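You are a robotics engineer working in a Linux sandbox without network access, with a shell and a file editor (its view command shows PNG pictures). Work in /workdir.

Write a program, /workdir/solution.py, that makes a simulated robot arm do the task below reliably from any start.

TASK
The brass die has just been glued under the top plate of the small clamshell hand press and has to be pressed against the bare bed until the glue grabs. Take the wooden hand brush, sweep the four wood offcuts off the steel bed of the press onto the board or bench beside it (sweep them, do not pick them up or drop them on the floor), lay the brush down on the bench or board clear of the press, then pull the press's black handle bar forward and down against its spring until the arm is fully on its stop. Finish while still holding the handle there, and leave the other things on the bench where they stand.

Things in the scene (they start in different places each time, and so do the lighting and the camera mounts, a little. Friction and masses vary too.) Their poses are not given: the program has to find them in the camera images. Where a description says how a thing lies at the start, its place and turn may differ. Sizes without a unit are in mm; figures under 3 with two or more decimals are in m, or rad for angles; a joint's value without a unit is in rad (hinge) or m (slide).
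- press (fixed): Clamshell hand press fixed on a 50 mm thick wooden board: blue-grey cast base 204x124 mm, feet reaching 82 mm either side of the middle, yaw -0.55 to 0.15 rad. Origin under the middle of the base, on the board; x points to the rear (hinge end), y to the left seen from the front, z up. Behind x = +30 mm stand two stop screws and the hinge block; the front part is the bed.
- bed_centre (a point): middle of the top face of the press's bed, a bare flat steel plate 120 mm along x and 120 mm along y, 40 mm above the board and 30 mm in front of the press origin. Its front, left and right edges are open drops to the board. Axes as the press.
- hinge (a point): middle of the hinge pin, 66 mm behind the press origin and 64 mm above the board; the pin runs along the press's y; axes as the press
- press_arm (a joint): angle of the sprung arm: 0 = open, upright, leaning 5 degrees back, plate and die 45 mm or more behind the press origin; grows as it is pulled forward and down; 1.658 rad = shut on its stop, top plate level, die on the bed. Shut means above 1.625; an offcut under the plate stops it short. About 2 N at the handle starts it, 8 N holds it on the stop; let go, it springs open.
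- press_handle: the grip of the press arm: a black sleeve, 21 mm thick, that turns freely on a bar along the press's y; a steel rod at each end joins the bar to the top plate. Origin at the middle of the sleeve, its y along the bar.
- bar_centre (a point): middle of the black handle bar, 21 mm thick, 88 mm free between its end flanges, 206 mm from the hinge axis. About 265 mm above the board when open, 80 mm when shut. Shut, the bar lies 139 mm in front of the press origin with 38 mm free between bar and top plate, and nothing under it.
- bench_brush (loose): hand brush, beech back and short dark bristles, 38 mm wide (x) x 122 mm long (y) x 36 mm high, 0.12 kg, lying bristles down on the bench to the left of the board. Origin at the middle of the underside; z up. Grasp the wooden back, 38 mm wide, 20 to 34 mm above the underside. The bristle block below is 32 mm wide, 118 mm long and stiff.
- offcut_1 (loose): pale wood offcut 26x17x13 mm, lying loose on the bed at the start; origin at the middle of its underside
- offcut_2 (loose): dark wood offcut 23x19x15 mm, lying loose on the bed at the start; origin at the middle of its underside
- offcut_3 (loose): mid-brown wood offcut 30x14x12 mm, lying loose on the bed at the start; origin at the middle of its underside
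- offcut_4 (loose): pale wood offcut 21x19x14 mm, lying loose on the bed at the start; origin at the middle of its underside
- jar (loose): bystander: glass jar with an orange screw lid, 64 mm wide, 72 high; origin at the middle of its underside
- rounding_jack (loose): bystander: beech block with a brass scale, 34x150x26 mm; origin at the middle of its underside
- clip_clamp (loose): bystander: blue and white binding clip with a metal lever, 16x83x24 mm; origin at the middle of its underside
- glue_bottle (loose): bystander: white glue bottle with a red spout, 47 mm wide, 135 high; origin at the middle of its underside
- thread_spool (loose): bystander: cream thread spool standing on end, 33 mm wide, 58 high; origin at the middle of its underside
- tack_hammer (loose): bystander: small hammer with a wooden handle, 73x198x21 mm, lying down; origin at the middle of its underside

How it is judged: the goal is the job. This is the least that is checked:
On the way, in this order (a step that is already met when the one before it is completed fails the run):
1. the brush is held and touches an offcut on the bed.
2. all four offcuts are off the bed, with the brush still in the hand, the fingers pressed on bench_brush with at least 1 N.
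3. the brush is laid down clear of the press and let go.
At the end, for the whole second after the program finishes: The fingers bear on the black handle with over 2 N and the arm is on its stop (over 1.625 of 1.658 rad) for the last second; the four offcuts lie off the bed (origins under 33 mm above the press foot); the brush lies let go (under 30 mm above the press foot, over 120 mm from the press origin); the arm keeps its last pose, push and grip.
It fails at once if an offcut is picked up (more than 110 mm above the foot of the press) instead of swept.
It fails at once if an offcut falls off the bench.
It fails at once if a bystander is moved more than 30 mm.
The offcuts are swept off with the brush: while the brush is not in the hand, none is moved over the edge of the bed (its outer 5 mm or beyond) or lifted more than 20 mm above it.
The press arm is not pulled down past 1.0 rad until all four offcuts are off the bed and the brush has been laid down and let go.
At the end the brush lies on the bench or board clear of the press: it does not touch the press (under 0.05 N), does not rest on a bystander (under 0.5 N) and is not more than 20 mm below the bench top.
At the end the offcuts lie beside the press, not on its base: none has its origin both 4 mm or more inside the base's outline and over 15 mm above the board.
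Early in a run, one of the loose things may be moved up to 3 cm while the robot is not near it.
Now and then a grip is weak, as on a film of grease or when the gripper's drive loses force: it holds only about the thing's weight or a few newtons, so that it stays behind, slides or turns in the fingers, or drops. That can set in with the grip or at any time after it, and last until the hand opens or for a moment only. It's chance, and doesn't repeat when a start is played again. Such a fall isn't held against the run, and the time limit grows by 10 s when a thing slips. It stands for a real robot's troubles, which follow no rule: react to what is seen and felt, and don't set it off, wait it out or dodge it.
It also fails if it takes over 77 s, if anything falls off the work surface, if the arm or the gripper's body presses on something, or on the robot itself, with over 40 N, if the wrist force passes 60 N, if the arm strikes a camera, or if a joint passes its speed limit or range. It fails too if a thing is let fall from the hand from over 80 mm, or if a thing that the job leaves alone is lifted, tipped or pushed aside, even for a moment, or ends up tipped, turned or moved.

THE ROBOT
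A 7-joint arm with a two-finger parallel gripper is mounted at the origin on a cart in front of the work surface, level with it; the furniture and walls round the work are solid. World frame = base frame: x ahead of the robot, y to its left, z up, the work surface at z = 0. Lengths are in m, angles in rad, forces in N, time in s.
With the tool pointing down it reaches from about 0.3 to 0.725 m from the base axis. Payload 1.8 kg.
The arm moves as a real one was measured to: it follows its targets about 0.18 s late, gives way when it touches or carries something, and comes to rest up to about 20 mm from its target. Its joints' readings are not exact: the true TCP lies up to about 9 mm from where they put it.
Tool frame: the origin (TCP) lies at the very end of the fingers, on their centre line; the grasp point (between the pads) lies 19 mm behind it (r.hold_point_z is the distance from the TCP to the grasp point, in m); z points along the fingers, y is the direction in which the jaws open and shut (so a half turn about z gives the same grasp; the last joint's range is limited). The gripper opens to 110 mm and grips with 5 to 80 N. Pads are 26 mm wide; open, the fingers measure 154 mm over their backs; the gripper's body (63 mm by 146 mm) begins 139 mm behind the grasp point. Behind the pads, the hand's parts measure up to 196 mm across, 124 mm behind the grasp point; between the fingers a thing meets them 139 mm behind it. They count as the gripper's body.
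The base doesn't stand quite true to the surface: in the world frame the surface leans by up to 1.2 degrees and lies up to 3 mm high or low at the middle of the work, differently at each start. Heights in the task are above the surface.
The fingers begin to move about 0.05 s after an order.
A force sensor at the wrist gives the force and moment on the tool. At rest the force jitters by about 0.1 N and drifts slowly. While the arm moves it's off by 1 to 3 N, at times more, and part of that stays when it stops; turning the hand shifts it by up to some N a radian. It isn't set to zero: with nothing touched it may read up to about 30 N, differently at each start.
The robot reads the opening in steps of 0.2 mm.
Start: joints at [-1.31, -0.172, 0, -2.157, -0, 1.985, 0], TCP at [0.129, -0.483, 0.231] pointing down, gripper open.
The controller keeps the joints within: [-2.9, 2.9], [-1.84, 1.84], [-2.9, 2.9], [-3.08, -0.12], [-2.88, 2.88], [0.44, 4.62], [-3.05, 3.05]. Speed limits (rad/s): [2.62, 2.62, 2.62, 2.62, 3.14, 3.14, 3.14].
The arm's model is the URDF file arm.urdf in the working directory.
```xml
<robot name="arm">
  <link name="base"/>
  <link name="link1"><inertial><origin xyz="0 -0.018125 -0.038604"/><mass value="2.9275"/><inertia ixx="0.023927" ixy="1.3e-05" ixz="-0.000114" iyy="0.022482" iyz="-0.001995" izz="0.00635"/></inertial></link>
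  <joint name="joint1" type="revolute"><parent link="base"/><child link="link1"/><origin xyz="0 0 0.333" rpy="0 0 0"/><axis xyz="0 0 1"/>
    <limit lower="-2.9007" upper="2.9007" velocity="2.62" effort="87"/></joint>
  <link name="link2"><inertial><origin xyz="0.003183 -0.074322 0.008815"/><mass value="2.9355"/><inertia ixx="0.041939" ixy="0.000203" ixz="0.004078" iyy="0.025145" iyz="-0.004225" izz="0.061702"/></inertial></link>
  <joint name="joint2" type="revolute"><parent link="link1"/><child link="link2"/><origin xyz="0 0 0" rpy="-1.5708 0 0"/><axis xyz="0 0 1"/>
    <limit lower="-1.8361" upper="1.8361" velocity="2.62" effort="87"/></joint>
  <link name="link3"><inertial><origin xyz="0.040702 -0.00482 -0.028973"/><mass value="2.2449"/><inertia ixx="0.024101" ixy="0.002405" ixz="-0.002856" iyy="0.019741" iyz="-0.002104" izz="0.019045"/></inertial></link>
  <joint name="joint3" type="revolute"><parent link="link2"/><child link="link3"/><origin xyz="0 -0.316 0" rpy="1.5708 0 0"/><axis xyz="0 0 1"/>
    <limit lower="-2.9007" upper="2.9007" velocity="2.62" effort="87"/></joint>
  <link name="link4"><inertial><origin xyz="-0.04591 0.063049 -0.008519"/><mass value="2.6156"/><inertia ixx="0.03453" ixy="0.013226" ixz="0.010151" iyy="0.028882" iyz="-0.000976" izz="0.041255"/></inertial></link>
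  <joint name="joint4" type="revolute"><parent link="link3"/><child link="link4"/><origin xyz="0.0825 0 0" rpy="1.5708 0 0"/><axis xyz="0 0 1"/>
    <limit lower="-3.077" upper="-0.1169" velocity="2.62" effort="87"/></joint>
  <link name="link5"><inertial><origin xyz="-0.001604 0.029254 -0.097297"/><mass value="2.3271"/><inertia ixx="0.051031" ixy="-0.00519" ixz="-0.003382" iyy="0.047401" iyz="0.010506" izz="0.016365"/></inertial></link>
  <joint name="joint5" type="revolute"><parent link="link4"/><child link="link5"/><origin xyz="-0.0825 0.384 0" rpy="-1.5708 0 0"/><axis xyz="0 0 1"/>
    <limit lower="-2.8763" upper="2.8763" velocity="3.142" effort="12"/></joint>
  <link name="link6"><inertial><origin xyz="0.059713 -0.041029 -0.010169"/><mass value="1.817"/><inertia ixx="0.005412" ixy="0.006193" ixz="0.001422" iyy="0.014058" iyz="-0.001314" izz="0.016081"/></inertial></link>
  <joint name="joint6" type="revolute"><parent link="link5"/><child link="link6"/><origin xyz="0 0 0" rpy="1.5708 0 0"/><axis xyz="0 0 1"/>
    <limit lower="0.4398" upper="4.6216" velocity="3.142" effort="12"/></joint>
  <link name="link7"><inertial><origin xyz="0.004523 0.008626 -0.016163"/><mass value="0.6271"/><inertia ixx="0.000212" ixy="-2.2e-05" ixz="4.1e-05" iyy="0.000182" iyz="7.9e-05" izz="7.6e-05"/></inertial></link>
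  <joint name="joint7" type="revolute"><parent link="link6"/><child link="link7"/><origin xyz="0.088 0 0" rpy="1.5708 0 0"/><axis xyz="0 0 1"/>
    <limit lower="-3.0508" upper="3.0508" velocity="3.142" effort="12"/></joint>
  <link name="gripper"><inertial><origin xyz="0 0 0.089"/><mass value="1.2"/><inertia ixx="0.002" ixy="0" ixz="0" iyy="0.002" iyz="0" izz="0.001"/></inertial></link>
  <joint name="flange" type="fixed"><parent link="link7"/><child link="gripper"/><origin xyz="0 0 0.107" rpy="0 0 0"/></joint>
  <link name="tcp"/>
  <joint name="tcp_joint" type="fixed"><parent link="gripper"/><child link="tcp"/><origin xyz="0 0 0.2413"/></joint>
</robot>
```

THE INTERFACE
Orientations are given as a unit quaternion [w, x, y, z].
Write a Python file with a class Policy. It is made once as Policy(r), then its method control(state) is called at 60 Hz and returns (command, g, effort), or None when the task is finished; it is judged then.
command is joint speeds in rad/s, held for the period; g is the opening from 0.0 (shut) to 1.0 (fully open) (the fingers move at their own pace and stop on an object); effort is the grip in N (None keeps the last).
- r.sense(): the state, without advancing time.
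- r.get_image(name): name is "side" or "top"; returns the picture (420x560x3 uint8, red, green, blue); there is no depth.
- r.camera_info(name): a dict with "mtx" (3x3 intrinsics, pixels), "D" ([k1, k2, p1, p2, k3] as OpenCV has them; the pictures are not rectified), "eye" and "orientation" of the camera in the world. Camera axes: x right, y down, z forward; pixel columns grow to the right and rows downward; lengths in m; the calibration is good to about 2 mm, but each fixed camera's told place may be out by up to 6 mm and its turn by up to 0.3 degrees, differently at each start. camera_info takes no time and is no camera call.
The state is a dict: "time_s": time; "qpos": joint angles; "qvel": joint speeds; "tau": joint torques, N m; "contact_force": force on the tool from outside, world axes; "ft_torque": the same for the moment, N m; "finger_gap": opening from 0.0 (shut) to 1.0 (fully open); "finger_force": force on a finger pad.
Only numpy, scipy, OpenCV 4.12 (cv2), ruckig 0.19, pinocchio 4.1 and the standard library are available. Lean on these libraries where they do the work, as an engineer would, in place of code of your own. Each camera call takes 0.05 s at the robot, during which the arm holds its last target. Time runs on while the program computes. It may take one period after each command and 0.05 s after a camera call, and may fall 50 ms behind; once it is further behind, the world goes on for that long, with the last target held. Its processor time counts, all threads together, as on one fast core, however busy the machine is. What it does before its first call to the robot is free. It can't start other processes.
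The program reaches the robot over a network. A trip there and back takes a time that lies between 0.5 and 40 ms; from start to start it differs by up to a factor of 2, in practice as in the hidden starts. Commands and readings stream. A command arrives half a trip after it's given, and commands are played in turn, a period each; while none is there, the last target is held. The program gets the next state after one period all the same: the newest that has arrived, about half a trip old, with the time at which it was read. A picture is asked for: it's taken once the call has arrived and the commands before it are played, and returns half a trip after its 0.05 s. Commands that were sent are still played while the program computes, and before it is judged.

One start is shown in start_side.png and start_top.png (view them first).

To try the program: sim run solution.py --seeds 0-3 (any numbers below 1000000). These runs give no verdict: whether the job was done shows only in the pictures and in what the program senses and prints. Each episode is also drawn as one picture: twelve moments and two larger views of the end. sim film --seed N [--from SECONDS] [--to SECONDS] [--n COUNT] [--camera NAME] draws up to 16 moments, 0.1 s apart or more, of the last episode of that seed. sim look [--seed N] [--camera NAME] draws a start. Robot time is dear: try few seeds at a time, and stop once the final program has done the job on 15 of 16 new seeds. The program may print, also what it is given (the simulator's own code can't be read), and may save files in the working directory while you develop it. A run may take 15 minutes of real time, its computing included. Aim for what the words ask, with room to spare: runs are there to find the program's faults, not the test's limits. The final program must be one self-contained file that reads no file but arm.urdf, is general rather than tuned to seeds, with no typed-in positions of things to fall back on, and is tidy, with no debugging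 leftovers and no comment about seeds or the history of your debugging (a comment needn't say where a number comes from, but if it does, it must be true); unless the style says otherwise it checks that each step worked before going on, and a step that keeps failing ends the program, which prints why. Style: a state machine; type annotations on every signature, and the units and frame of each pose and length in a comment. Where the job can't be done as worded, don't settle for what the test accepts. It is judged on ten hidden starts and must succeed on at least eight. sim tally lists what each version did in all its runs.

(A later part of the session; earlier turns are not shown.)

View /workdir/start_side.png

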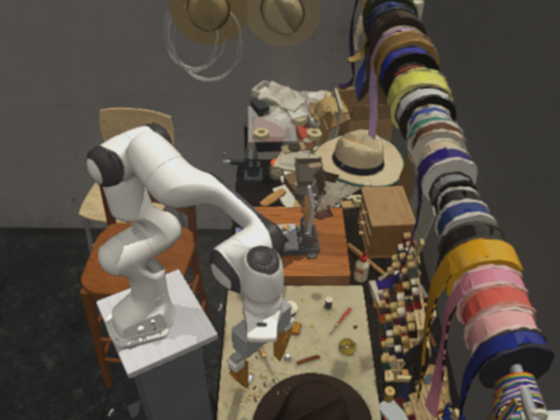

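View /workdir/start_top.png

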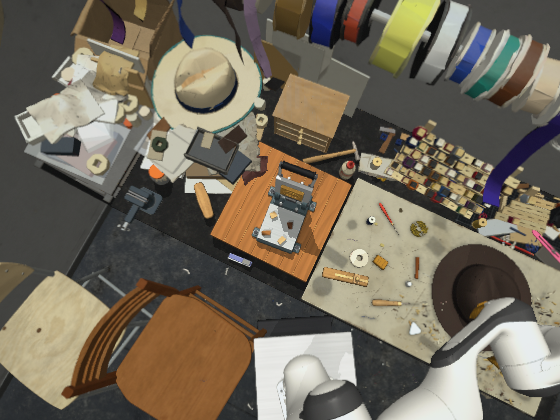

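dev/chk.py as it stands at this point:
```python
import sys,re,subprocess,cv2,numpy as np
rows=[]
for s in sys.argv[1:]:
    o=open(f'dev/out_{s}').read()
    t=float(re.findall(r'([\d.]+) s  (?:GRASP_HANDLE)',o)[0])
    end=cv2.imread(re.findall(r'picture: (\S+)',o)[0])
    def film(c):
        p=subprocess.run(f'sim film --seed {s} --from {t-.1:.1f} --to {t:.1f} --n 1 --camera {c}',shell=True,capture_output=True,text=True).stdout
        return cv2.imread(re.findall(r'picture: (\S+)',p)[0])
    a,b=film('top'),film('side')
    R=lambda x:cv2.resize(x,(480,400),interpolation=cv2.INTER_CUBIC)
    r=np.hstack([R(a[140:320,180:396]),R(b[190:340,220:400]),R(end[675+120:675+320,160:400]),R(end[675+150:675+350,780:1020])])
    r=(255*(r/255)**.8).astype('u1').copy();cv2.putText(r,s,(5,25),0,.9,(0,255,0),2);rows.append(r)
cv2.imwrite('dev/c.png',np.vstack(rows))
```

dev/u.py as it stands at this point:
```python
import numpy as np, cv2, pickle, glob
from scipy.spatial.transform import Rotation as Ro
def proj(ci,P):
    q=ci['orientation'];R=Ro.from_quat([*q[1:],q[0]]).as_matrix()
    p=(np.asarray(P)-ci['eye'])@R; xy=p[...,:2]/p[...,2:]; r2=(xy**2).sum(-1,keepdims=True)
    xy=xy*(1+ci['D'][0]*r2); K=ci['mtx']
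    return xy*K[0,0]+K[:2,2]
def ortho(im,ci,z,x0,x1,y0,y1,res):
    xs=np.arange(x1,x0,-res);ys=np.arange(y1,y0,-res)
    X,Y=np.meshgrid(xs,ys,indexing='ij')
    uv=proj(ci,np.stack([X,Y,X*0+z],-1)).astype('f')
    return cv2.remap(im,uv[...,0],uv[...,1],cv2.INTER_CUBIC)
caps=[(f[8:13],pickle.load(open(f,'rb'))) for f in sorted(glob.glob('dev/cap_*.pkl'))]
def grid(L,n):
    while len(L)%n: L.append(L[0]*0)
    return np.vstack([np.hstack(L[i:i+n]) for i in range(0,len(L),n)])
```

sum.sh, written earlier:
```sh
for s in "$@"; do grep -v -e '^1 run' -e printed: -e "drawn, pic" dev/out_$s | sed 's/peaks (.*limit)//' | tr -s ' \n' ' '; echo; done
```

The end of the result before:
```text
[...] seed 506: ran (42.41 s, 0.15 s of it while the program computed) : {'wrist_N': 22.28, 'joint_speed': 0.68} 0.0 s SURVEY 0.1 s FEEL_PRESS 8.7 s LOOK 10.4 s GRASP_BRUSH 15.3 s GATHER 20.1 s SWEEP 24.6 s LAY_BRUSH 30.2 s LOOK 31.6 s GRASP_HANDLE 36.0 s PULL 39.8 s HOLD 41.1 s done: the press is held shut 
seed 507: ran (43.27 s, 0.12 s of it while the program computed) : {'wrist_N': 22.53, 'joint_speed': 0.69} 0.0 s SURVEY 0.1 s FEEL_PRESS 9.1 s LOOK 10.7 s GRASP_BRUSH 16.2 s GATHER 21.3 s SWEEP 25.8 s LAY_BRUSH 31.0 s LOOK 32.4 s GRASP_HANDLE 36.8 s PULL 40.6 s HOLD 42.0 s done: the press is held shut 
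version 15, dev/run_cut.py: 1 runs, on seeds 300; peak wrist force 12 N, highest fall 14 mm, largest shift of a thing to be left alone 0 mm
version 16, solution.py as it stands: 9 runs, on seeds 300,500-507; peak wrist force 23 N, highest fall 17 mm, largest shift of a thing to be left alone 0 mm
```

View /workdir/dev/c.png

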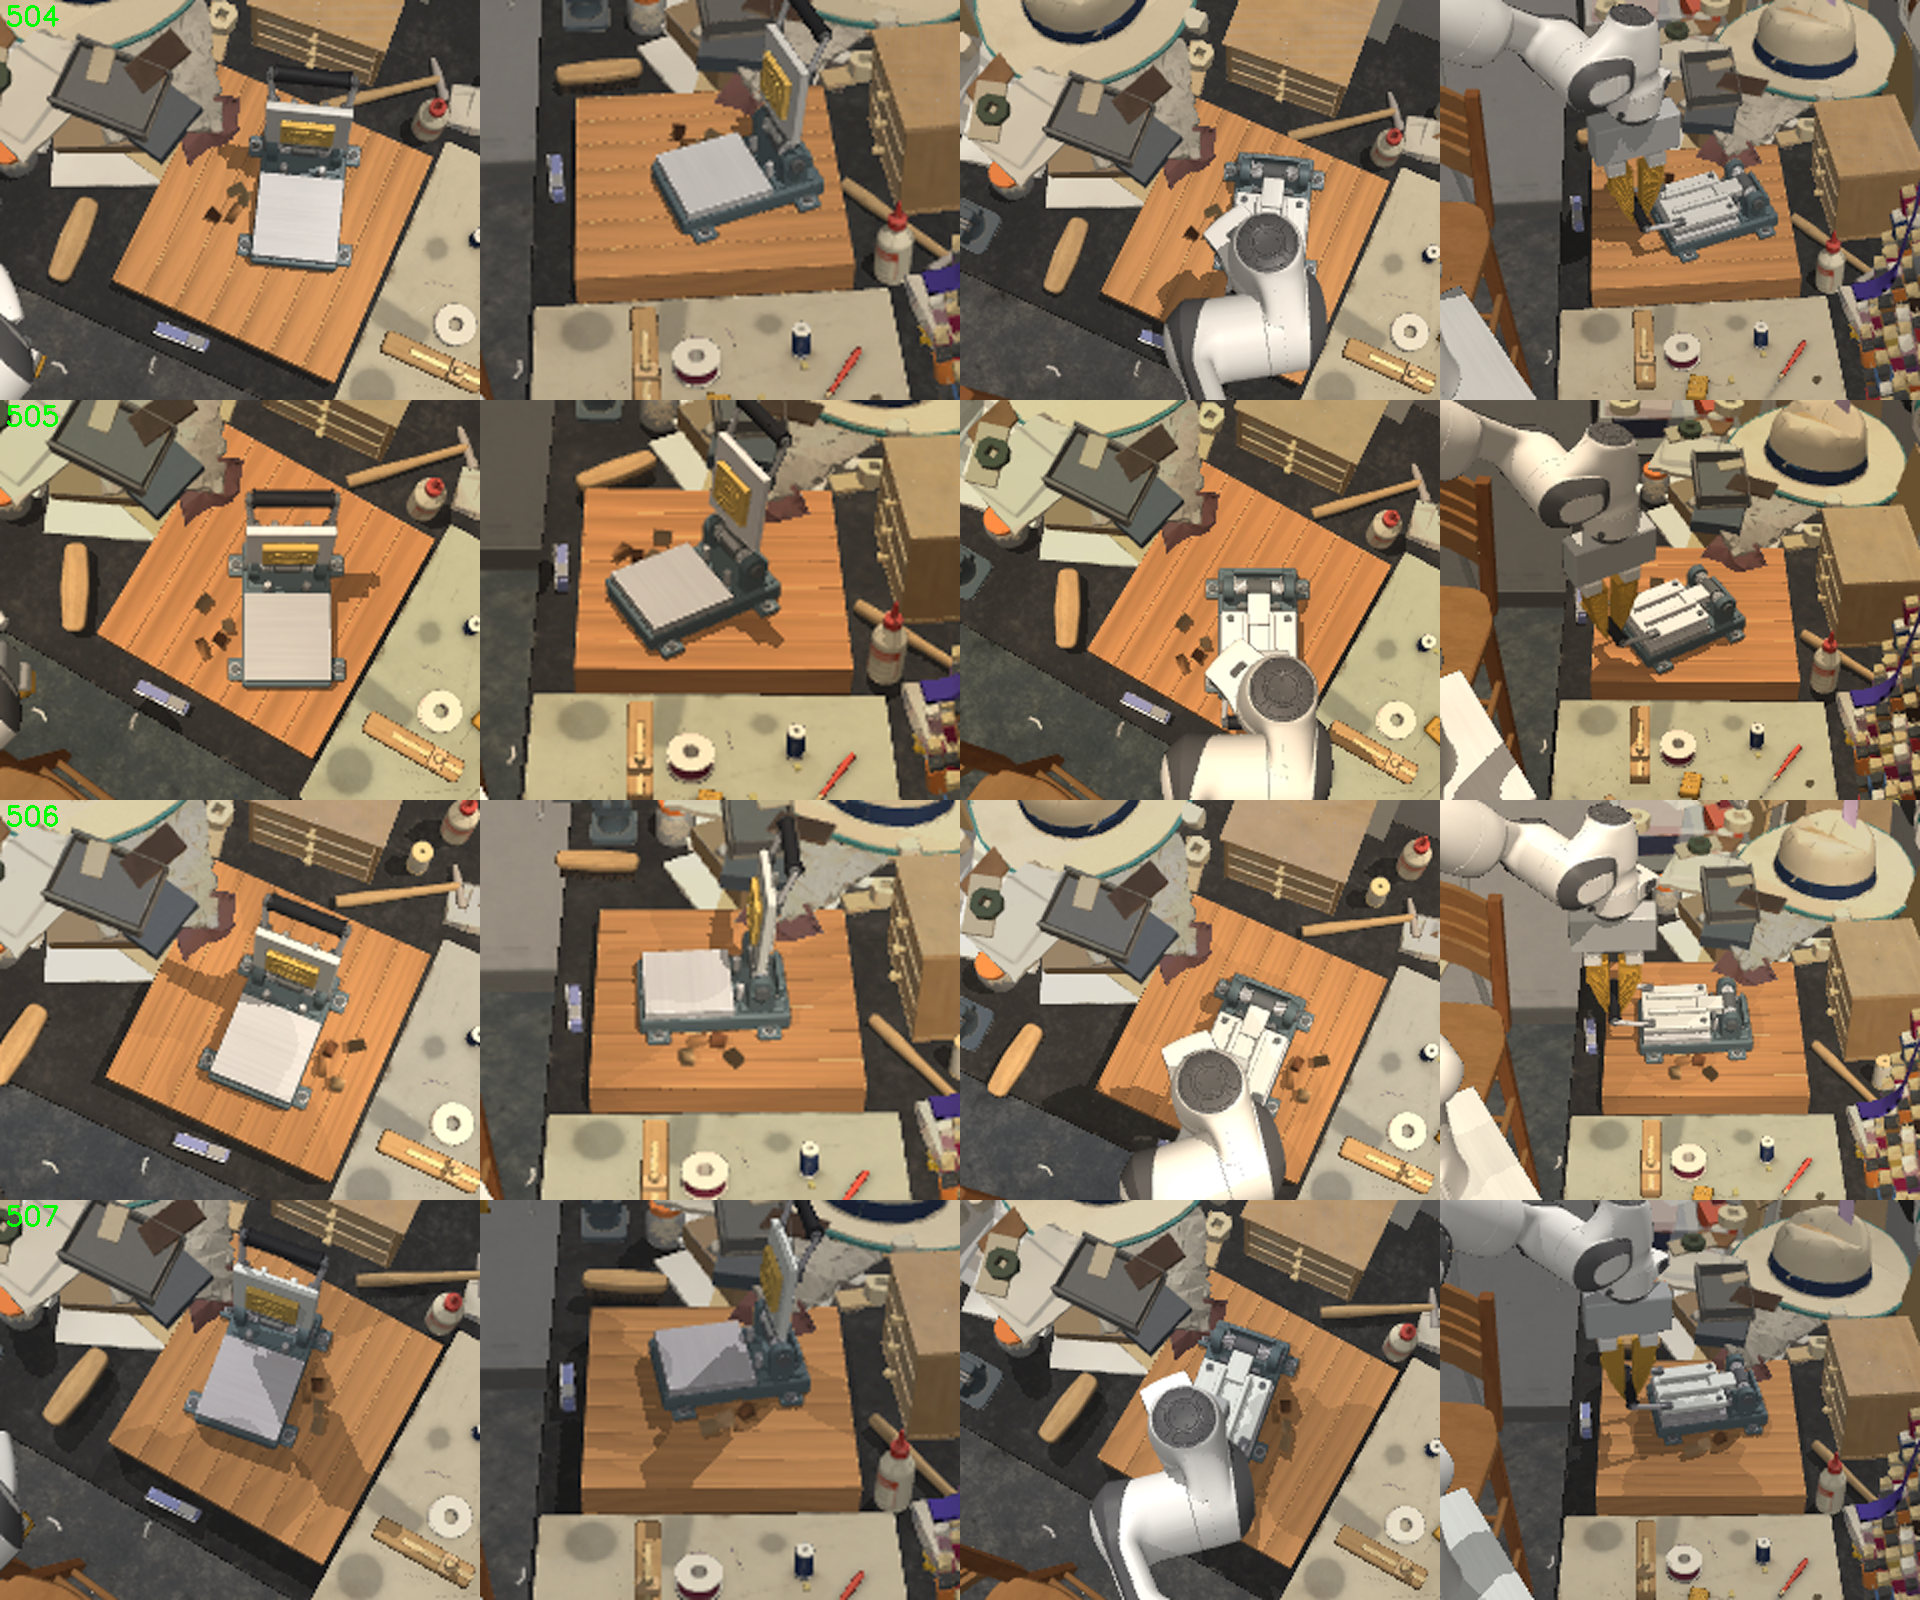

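```bash
cd /workdir && seq 508 511 | xargs -P4 -I{} sh -c "sim run solution.py --seeds {} > dev/out_{} 2>&1"; sh dev/sum.sh 508 509 510 511; python3 dev/chk.py 508 509 510 511; sim tally | tail -1
```

View /workdir/dev/c.png

```text
seed 508: ran (44.85 s, 0.14 s of it while the program computed) : {'wrist_N': 22.65, 'joint_speed': 0.59} 0.0 s SURVEY 0.1 s FEEL_PRESS 9.8 s LOOK 11.5 s GRASP_BRUSH 16.8 s GATHER 21.7 s SWEEP 27.2 s LAY_BRUSH 32.5 s LOOK 33.9 s GRASP_HANDLE 38.3 s PULL 42.1 s HOLD 43.5 s done: the press is held shut 
seed 509: ran (53.28 s, 0.13 s of it while the program computed) : {'wrist_N': 22.18, 'joint_speed': 0.63} 0.0 s SURVEY 0.1 s FEEL_PRESS 8.9 s LOOK 11.3 s GRASP_BRUSH 16.6 s grip failed: gap 36.5 mm, pads 8.8 N 16.6 s RECOVER_BRUSH 16.9 s LAY_BRUSH 19.4 s LOOK 20.8 s GRASP_BRUSH 25.4 s GATHER 30.6 s SWEEP 35.1 s LAY_BRUSH 41.2 s LOOK 42.5 s GRASP_HANDLE 46.8 s PULL 50.6 s HOLD 52.0 s done: the press is held shut 
seed 510: ran (44.14 s, 0.19 s of it while the program computed) : {'wrist_N': 22.4, 'joint_speed': 0.62} 0.0 s SURVEY 0.1 s FEEL_PRESS 9.4 s LOOK 11.8 s GRASP_BRUSH 16.6 s GATHER 21.4 s SWEEP 25.9 s LAY_BRUSH 31.9 s LOOK 33.3 s GRASP_HANDLE 37.7 s PULL 41.5 s HOLD 42.8 s done: the press is held shut 
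seed 511: ran (43.64 s, 0.18 s of it while the program computed) : {'wrist_N': 22.84, 'joint_speed': 0.7} 0.0 s SURVEY 0.1 s FEEL_PRESS 9.0 s LOOK 10.8 s GRASP_BRUSH 16.4 s GATHER 21.5 s SWEEP 26.0 s LAY_BRUSH 31.4 s LOOK 32.9 s GRASP_HANDLE 37.2 s PULL 41.0 s HOLD 42.3 s done: the press is held shut 
version 16, solution.py as it stands: 13 runs, on seeds 300,500-511; peak wrist force 23 N, highest fall 17 mm, largest shift of a thing to be left alone 0 mm
```

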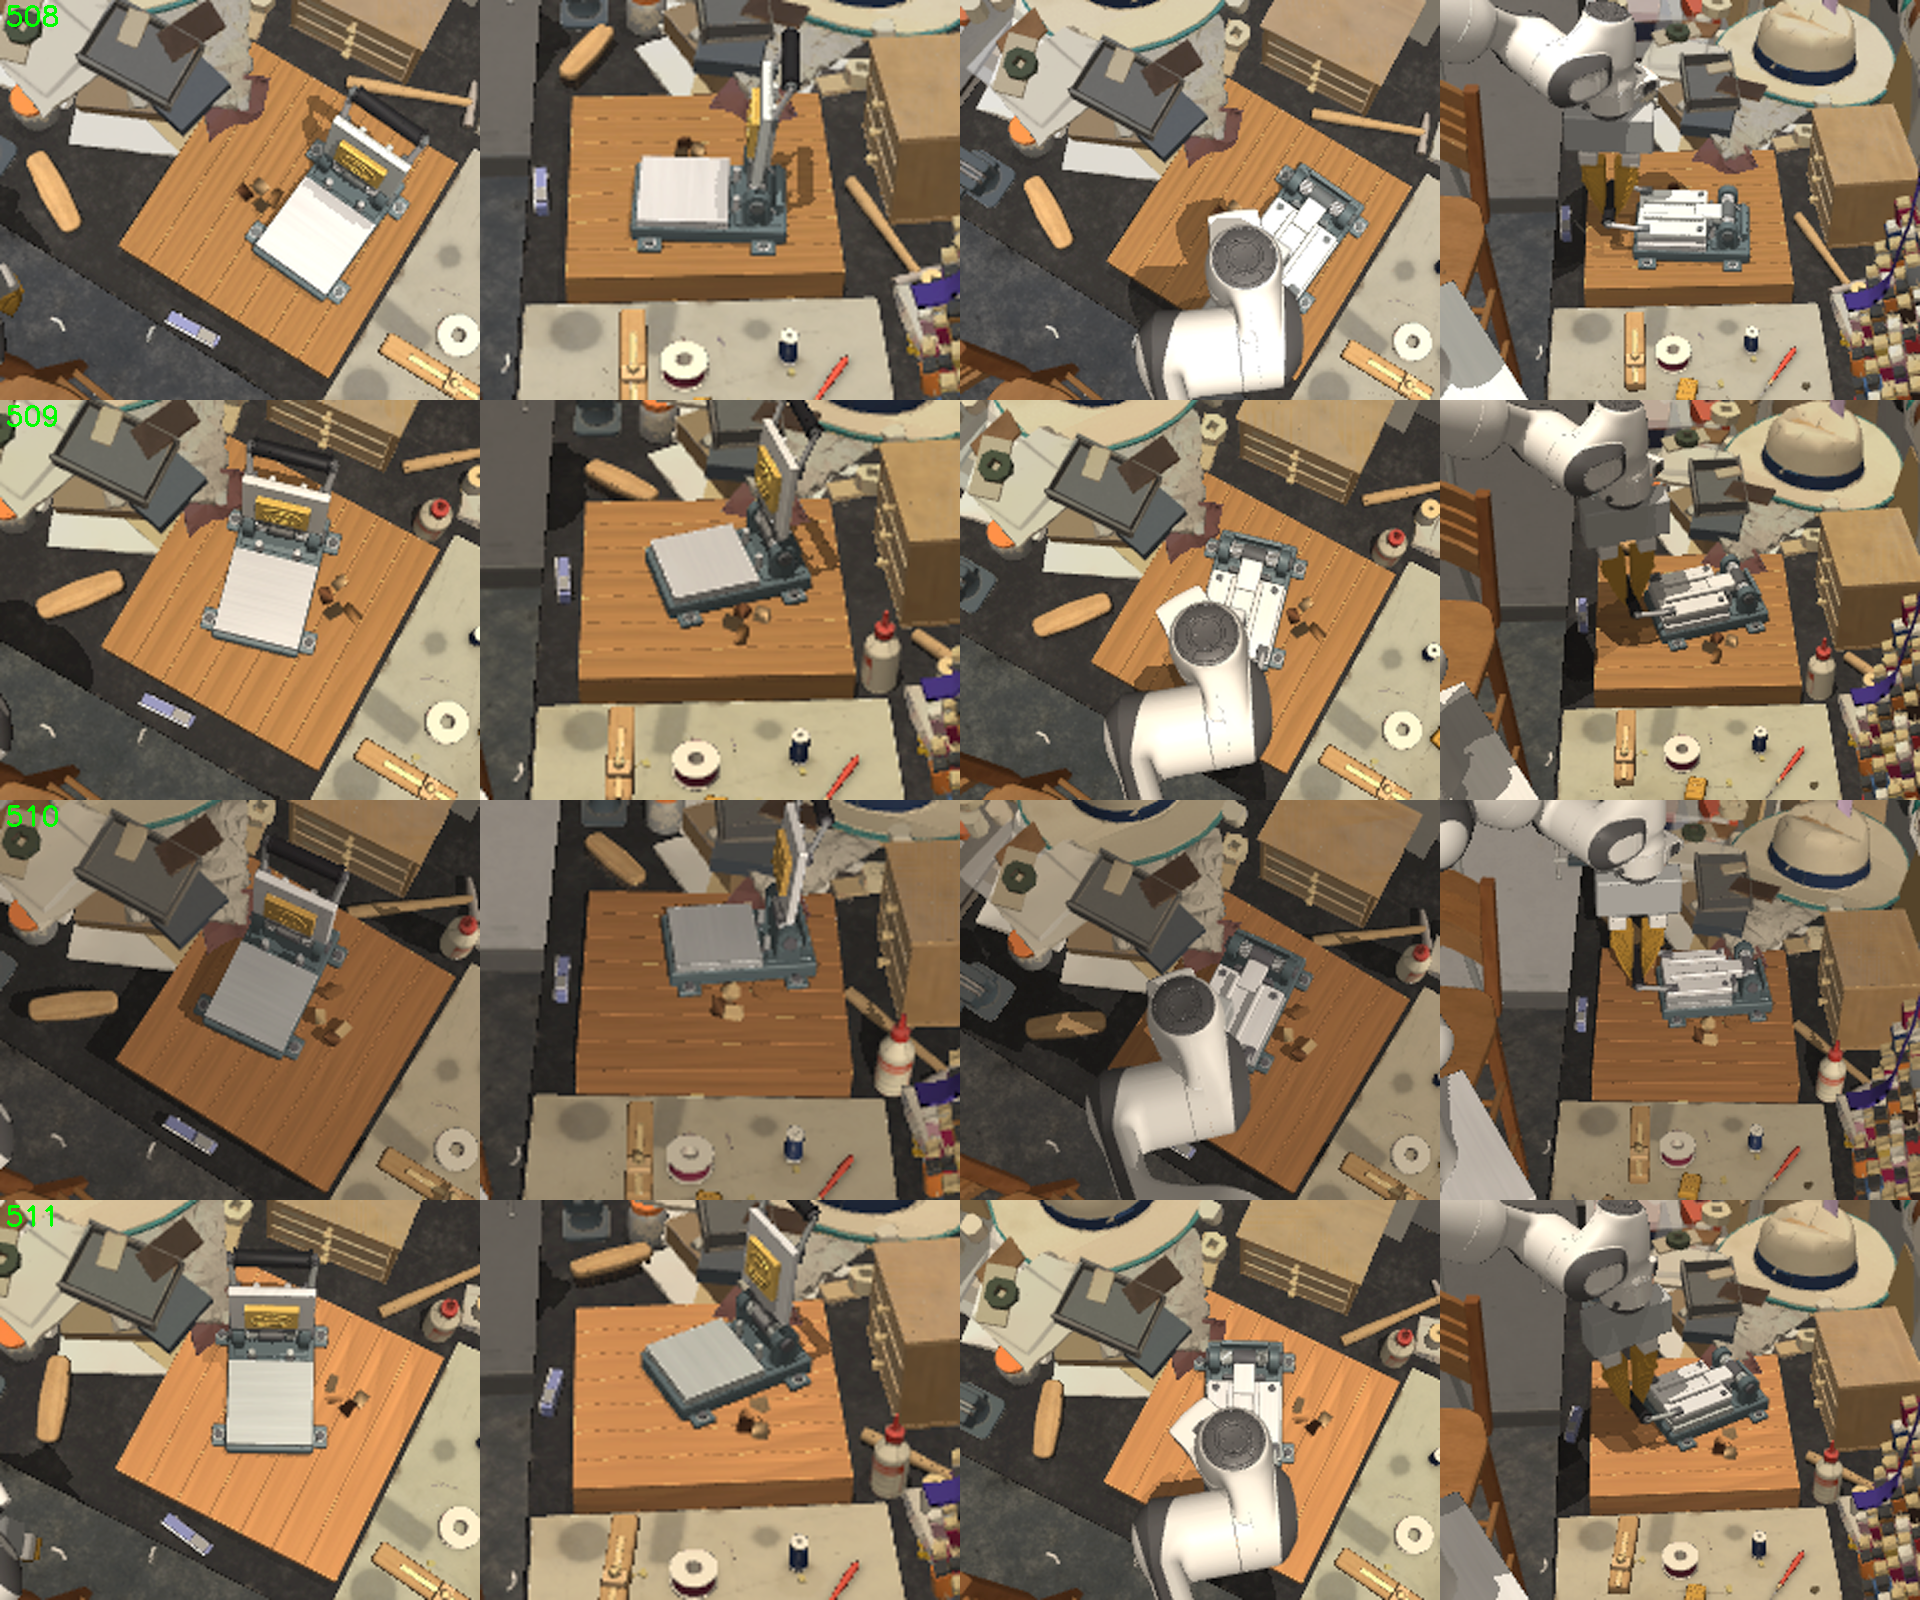

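```bash
cd /workdir && seq 512 515 | xargs -P4 -I{} sh -c "sim run solution.py --seeds {} > dev/out_{} 2>&1"; sh dev/sum.sh 512 513 514 515; python3 dev/chk.py 512 513 514 515; sim tally | tail -4
```

View /workdir/dev/c.png

```text
seed 512: ran (42.79 s, 0.13 s of it while the program computed) : {'wrist_N': 21.92, 'joint_speed': 0.61} 0.0 s SURVEY 0.1 s FEEL_PRESS 9.2 s LOOK 10.9 s GRASP_BRUSH 15.8 s GATHER 20.6 s SWEEP 25.2 s LAY_BRUSH 30.7 s LOOK 32.1 s GRASP_HANDLE 36.3 s PULL 40.1 s HOLD 41.5 s done: the press is held shut 
seed 513: ran (42.05 s, 0.14 s of it while the program computed) : {'wrist_N': 22.92, 'joint_speed': 0.62} 0.0 s SURVEY 0.1 s FEEL_PRESS 8.6 s LOOK 10.3 s GRASP_BRUSH 15.0 s GATHER 19.9 s SWEEP 24.4 s LAY_BRUSH 29.8 s LOOK 31.2 s GRASP_HANDLE 35.5 s PULL 39.3 s HOLD 40.8 s done: the press is held shut 
seed 514: ran (51.25 s, 0.13 s of it while the program computed) : {'wrist_N': 21.45, 'joint_speed': 0.69} 0.0 s SURVEY 0.1 s FEEL_PRESS 8.7 s LOOK 10.6 s FREE_BRUSH 17.0 s the brush has been dragged into the open 18.1 s LOOK 19.5 s GRASP_BRUSH 24.2 s GATHER 29.1 s SWEEP 33.6 s LAY_BRUSH 39.2 s LOOK 40.6 s GRASP_HANDLE 44.8 s PULL 48.5 s HOLD 50.0 s done: the press is held shut 
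seed 515: ran (43.38 s, 0.13 s of it while the program computed) : {'wrist_N': 23.06, 'joint_speed': 0.65} 0.0 s SURVEY 0.1 s FEEL_PRESS 8.7 s LOOK 10.7 s GRASP_BRUSH 15.8 s GATHER 20.9 s SWEEP 25.4 s LAY_BRUSH 31.2 s LOOK 32.6 s GRASP_HANDLE 36.8 s PULL 40.6 s HOLD 42.1 s done: the press is held shut 
version 13, dev/run.py: 3 runs, on seeds 4,203-204; peak wrist force 23 N, highest fall 17 mm, largest shift of a thing to be left alone 0 mm
version 14, solution.py: 4 runs, on seeds 300-303; peak wrist force 23 N, highest fall 20 mm, largest shift of a thing to be left alone 0 mm
version 15, dev/run_cut.py: 1 runs, on seeds 300; peak wrist force 12 N, highest fall 14 mm, largest shift of a thing to be left alone 0 mm
version 16, solution.py as it stands: 17 runs, on seeds 300,500-515; peak wrist force 23 N, highest fall 17 mm, largest shift of a thing to be left alone 0 mm
```

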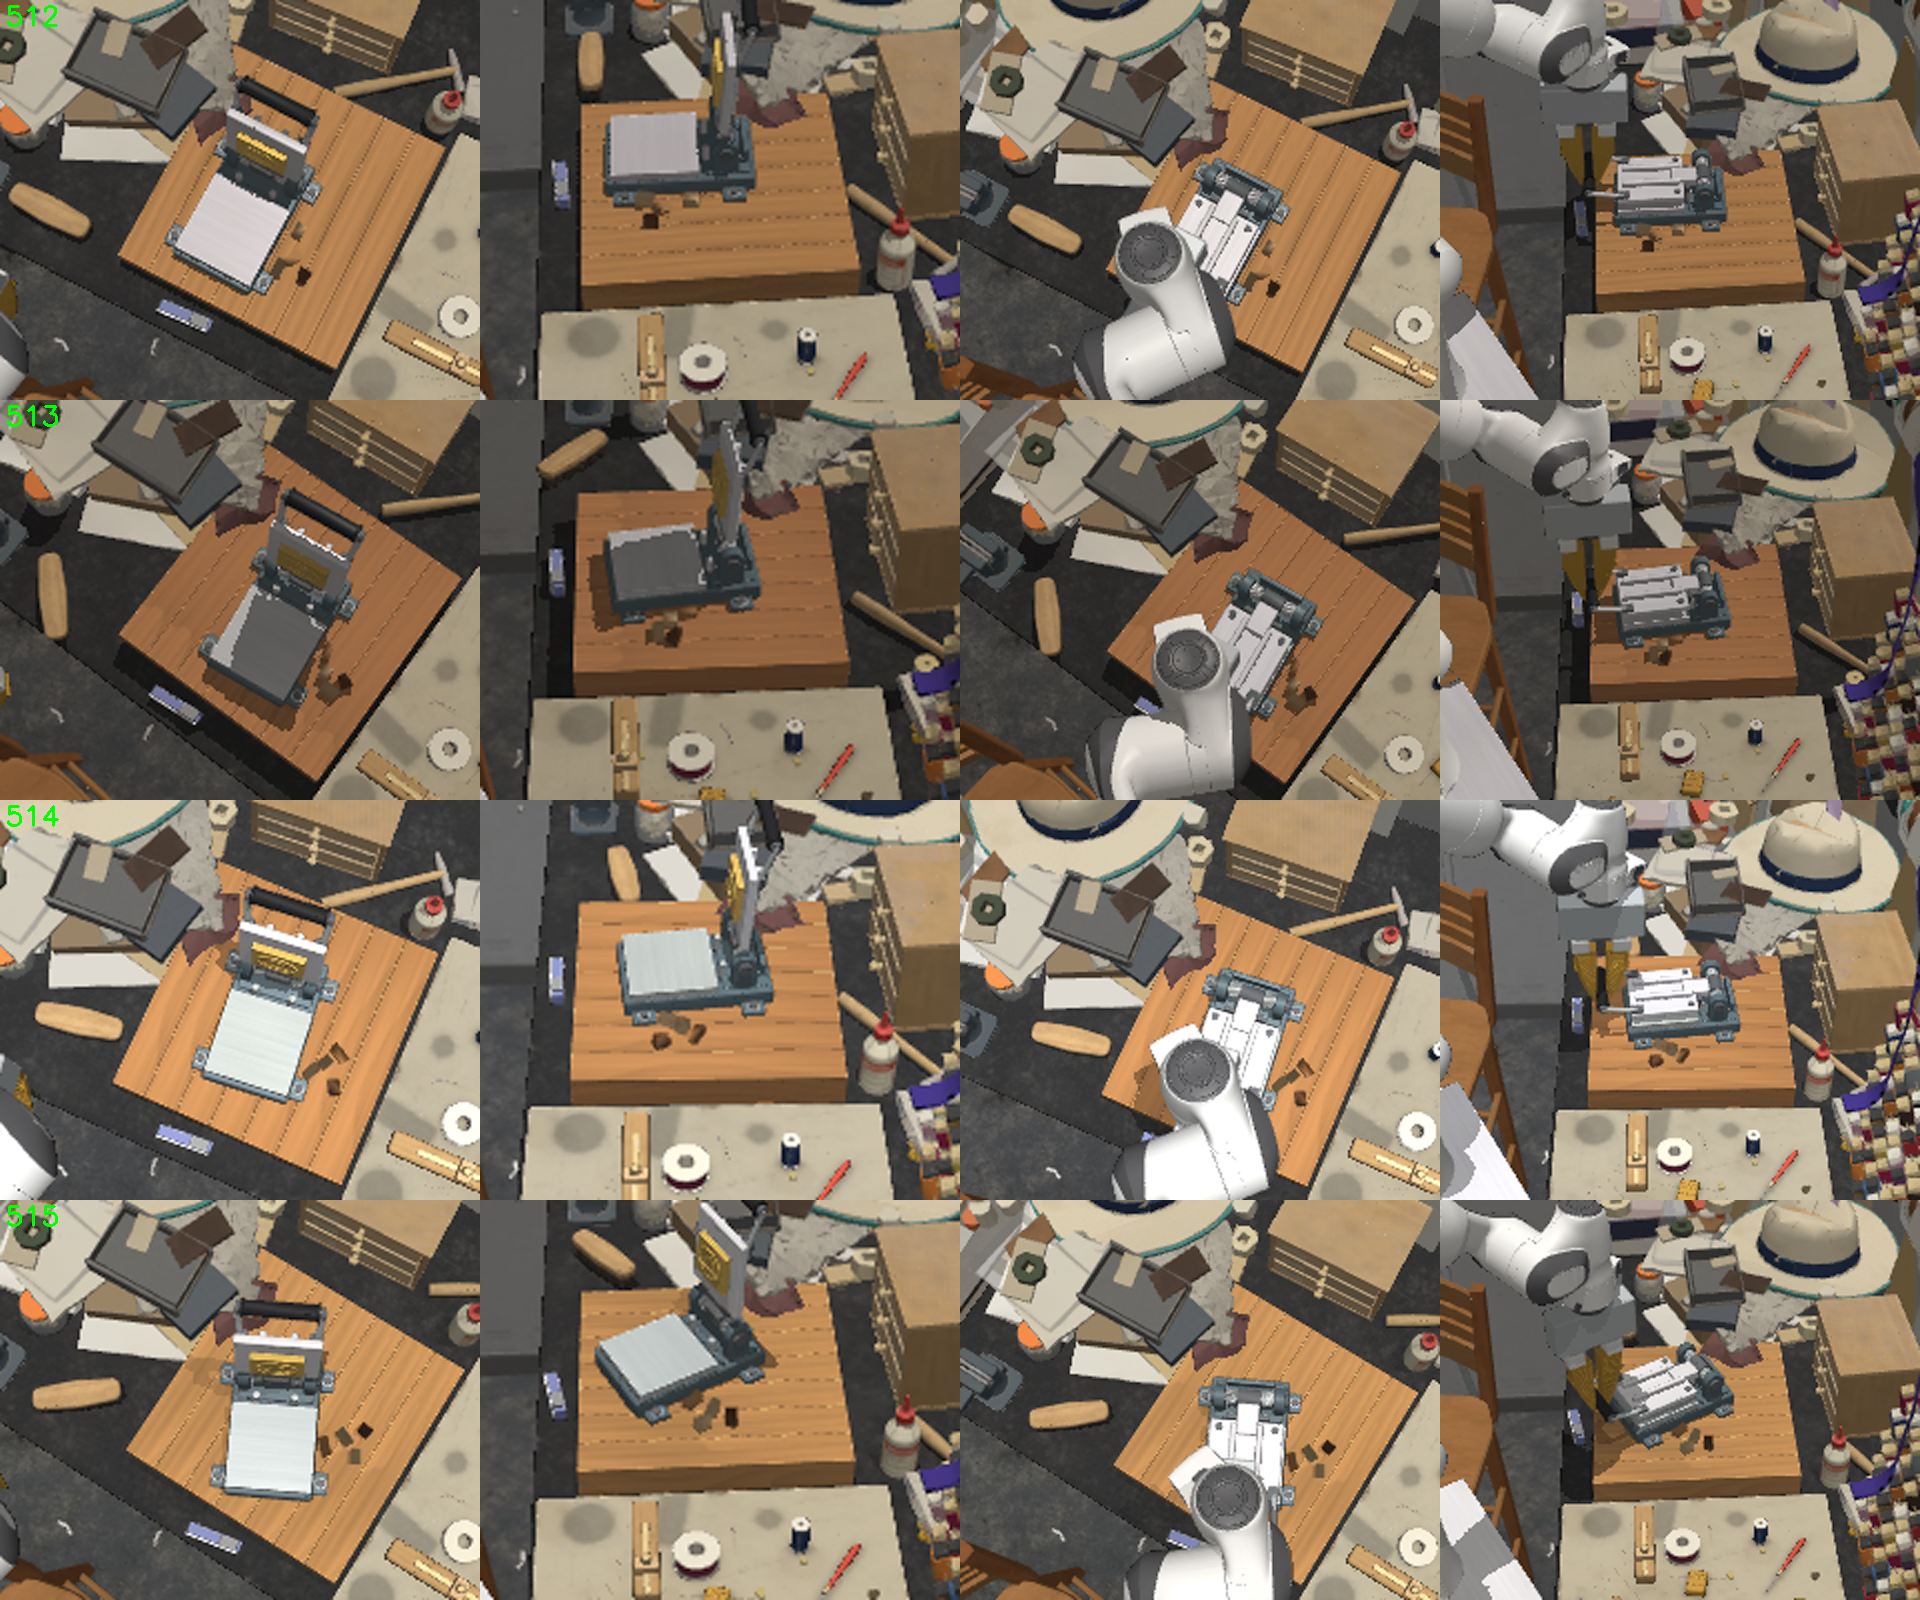

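```bash
cd /workdir && cat > dev/chk2.py <<'E'
import glob,cv2,numpy as np,re,sys
sys.path.insert(0,'dev')
from u import grid
C={501:((225,232),(640,128)),502:((312,245),(693,218)),504:((226,203),(695,133)),507:((318,203),(730,218)),508:((260,195),(692,147)),510:((330,215),(738,200)),512:((293,255),(665,208)),513:((330,275),(665,228))}
L=[]
for s,(t,d) in C.items():
    f=sorted(glob.glob(f'pics/part_*_{s}.png'),key=lambda p:int(p.split('_')[1]))[-2:]
    for p,c in zip(f,((180+t[0]*.45,140+t[1]*.45),(220+(d[0]-480)*.375,190+d[1]*.375))):
        x,y=map(int,c);o=cv2.resize(cv2.imread(p)[y-22:y+22,x-26:x+26],None,fx=9,fy=9,interpolation=cv2.INTER_LANCZOS4).astype(float)
        o=np.clip(o*235/np.percentile(o[...,2],90),0,255).astype('u1').copy();cv2.putText(o,str(s),(5,25),0,.9,(0,255,0),2);L.append(o)
cv2.imwrite('dev/c.png',grid(L,4))
E
python3 dev/chk2.py; md5sum solution.py; wc -l solution.py; awk 'length>120' solution.py; grep -n -i -E 'seed|debug|todo|pickle|open\(' solution.py; python3 - <<'E'
import ast
t=ast.parse(open('/workdir/solution.py').read())
for n in ast.walk(t):
    if isinstance(n,ast.FunctionDef):
        if n.returns is None or any(a.annotation is None and a.arg!='self' for a in n.args.args): print('unannotated',n.name)
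E
python3 -m pyflakes solution.py 2>&1 | head
```

View /workdir/dev/c.png

```text
d392711d120f4c74acfa4f04d36559f8  solution.py
1042 solution.py
271:    def way_into_open(self, brush: Frame) -> Array:
806:        shift = self.bench.way_into_open(self.brush) if self.brush_on_bench else np.zeros(3)
834:            shift = self.bench.way_into_open(Frame(touch, aim.yaw))
```

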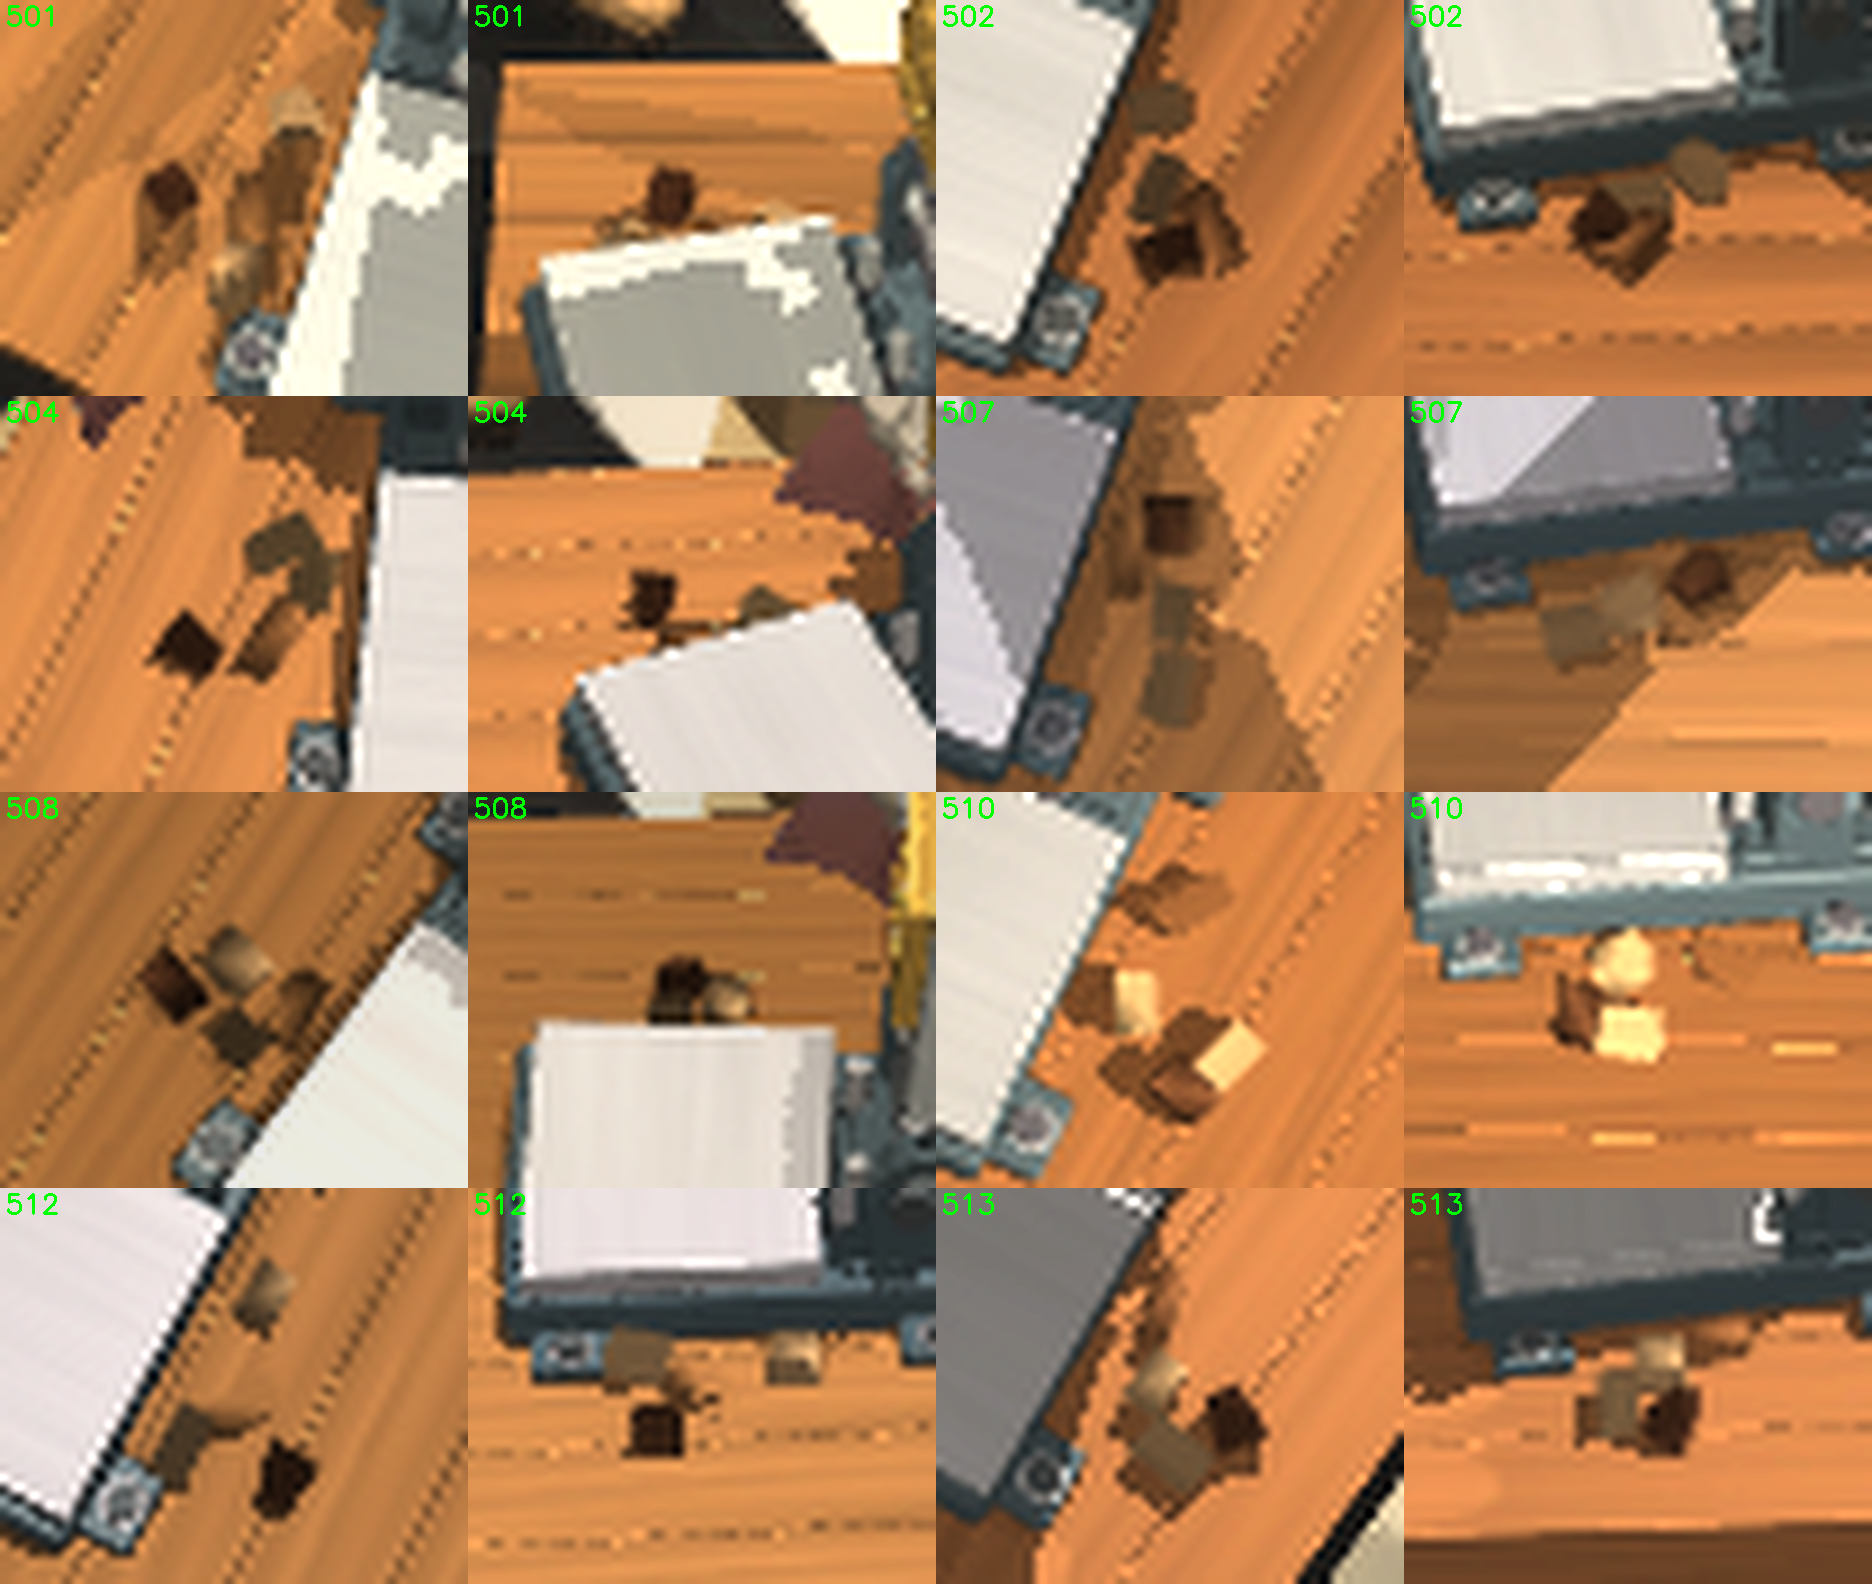

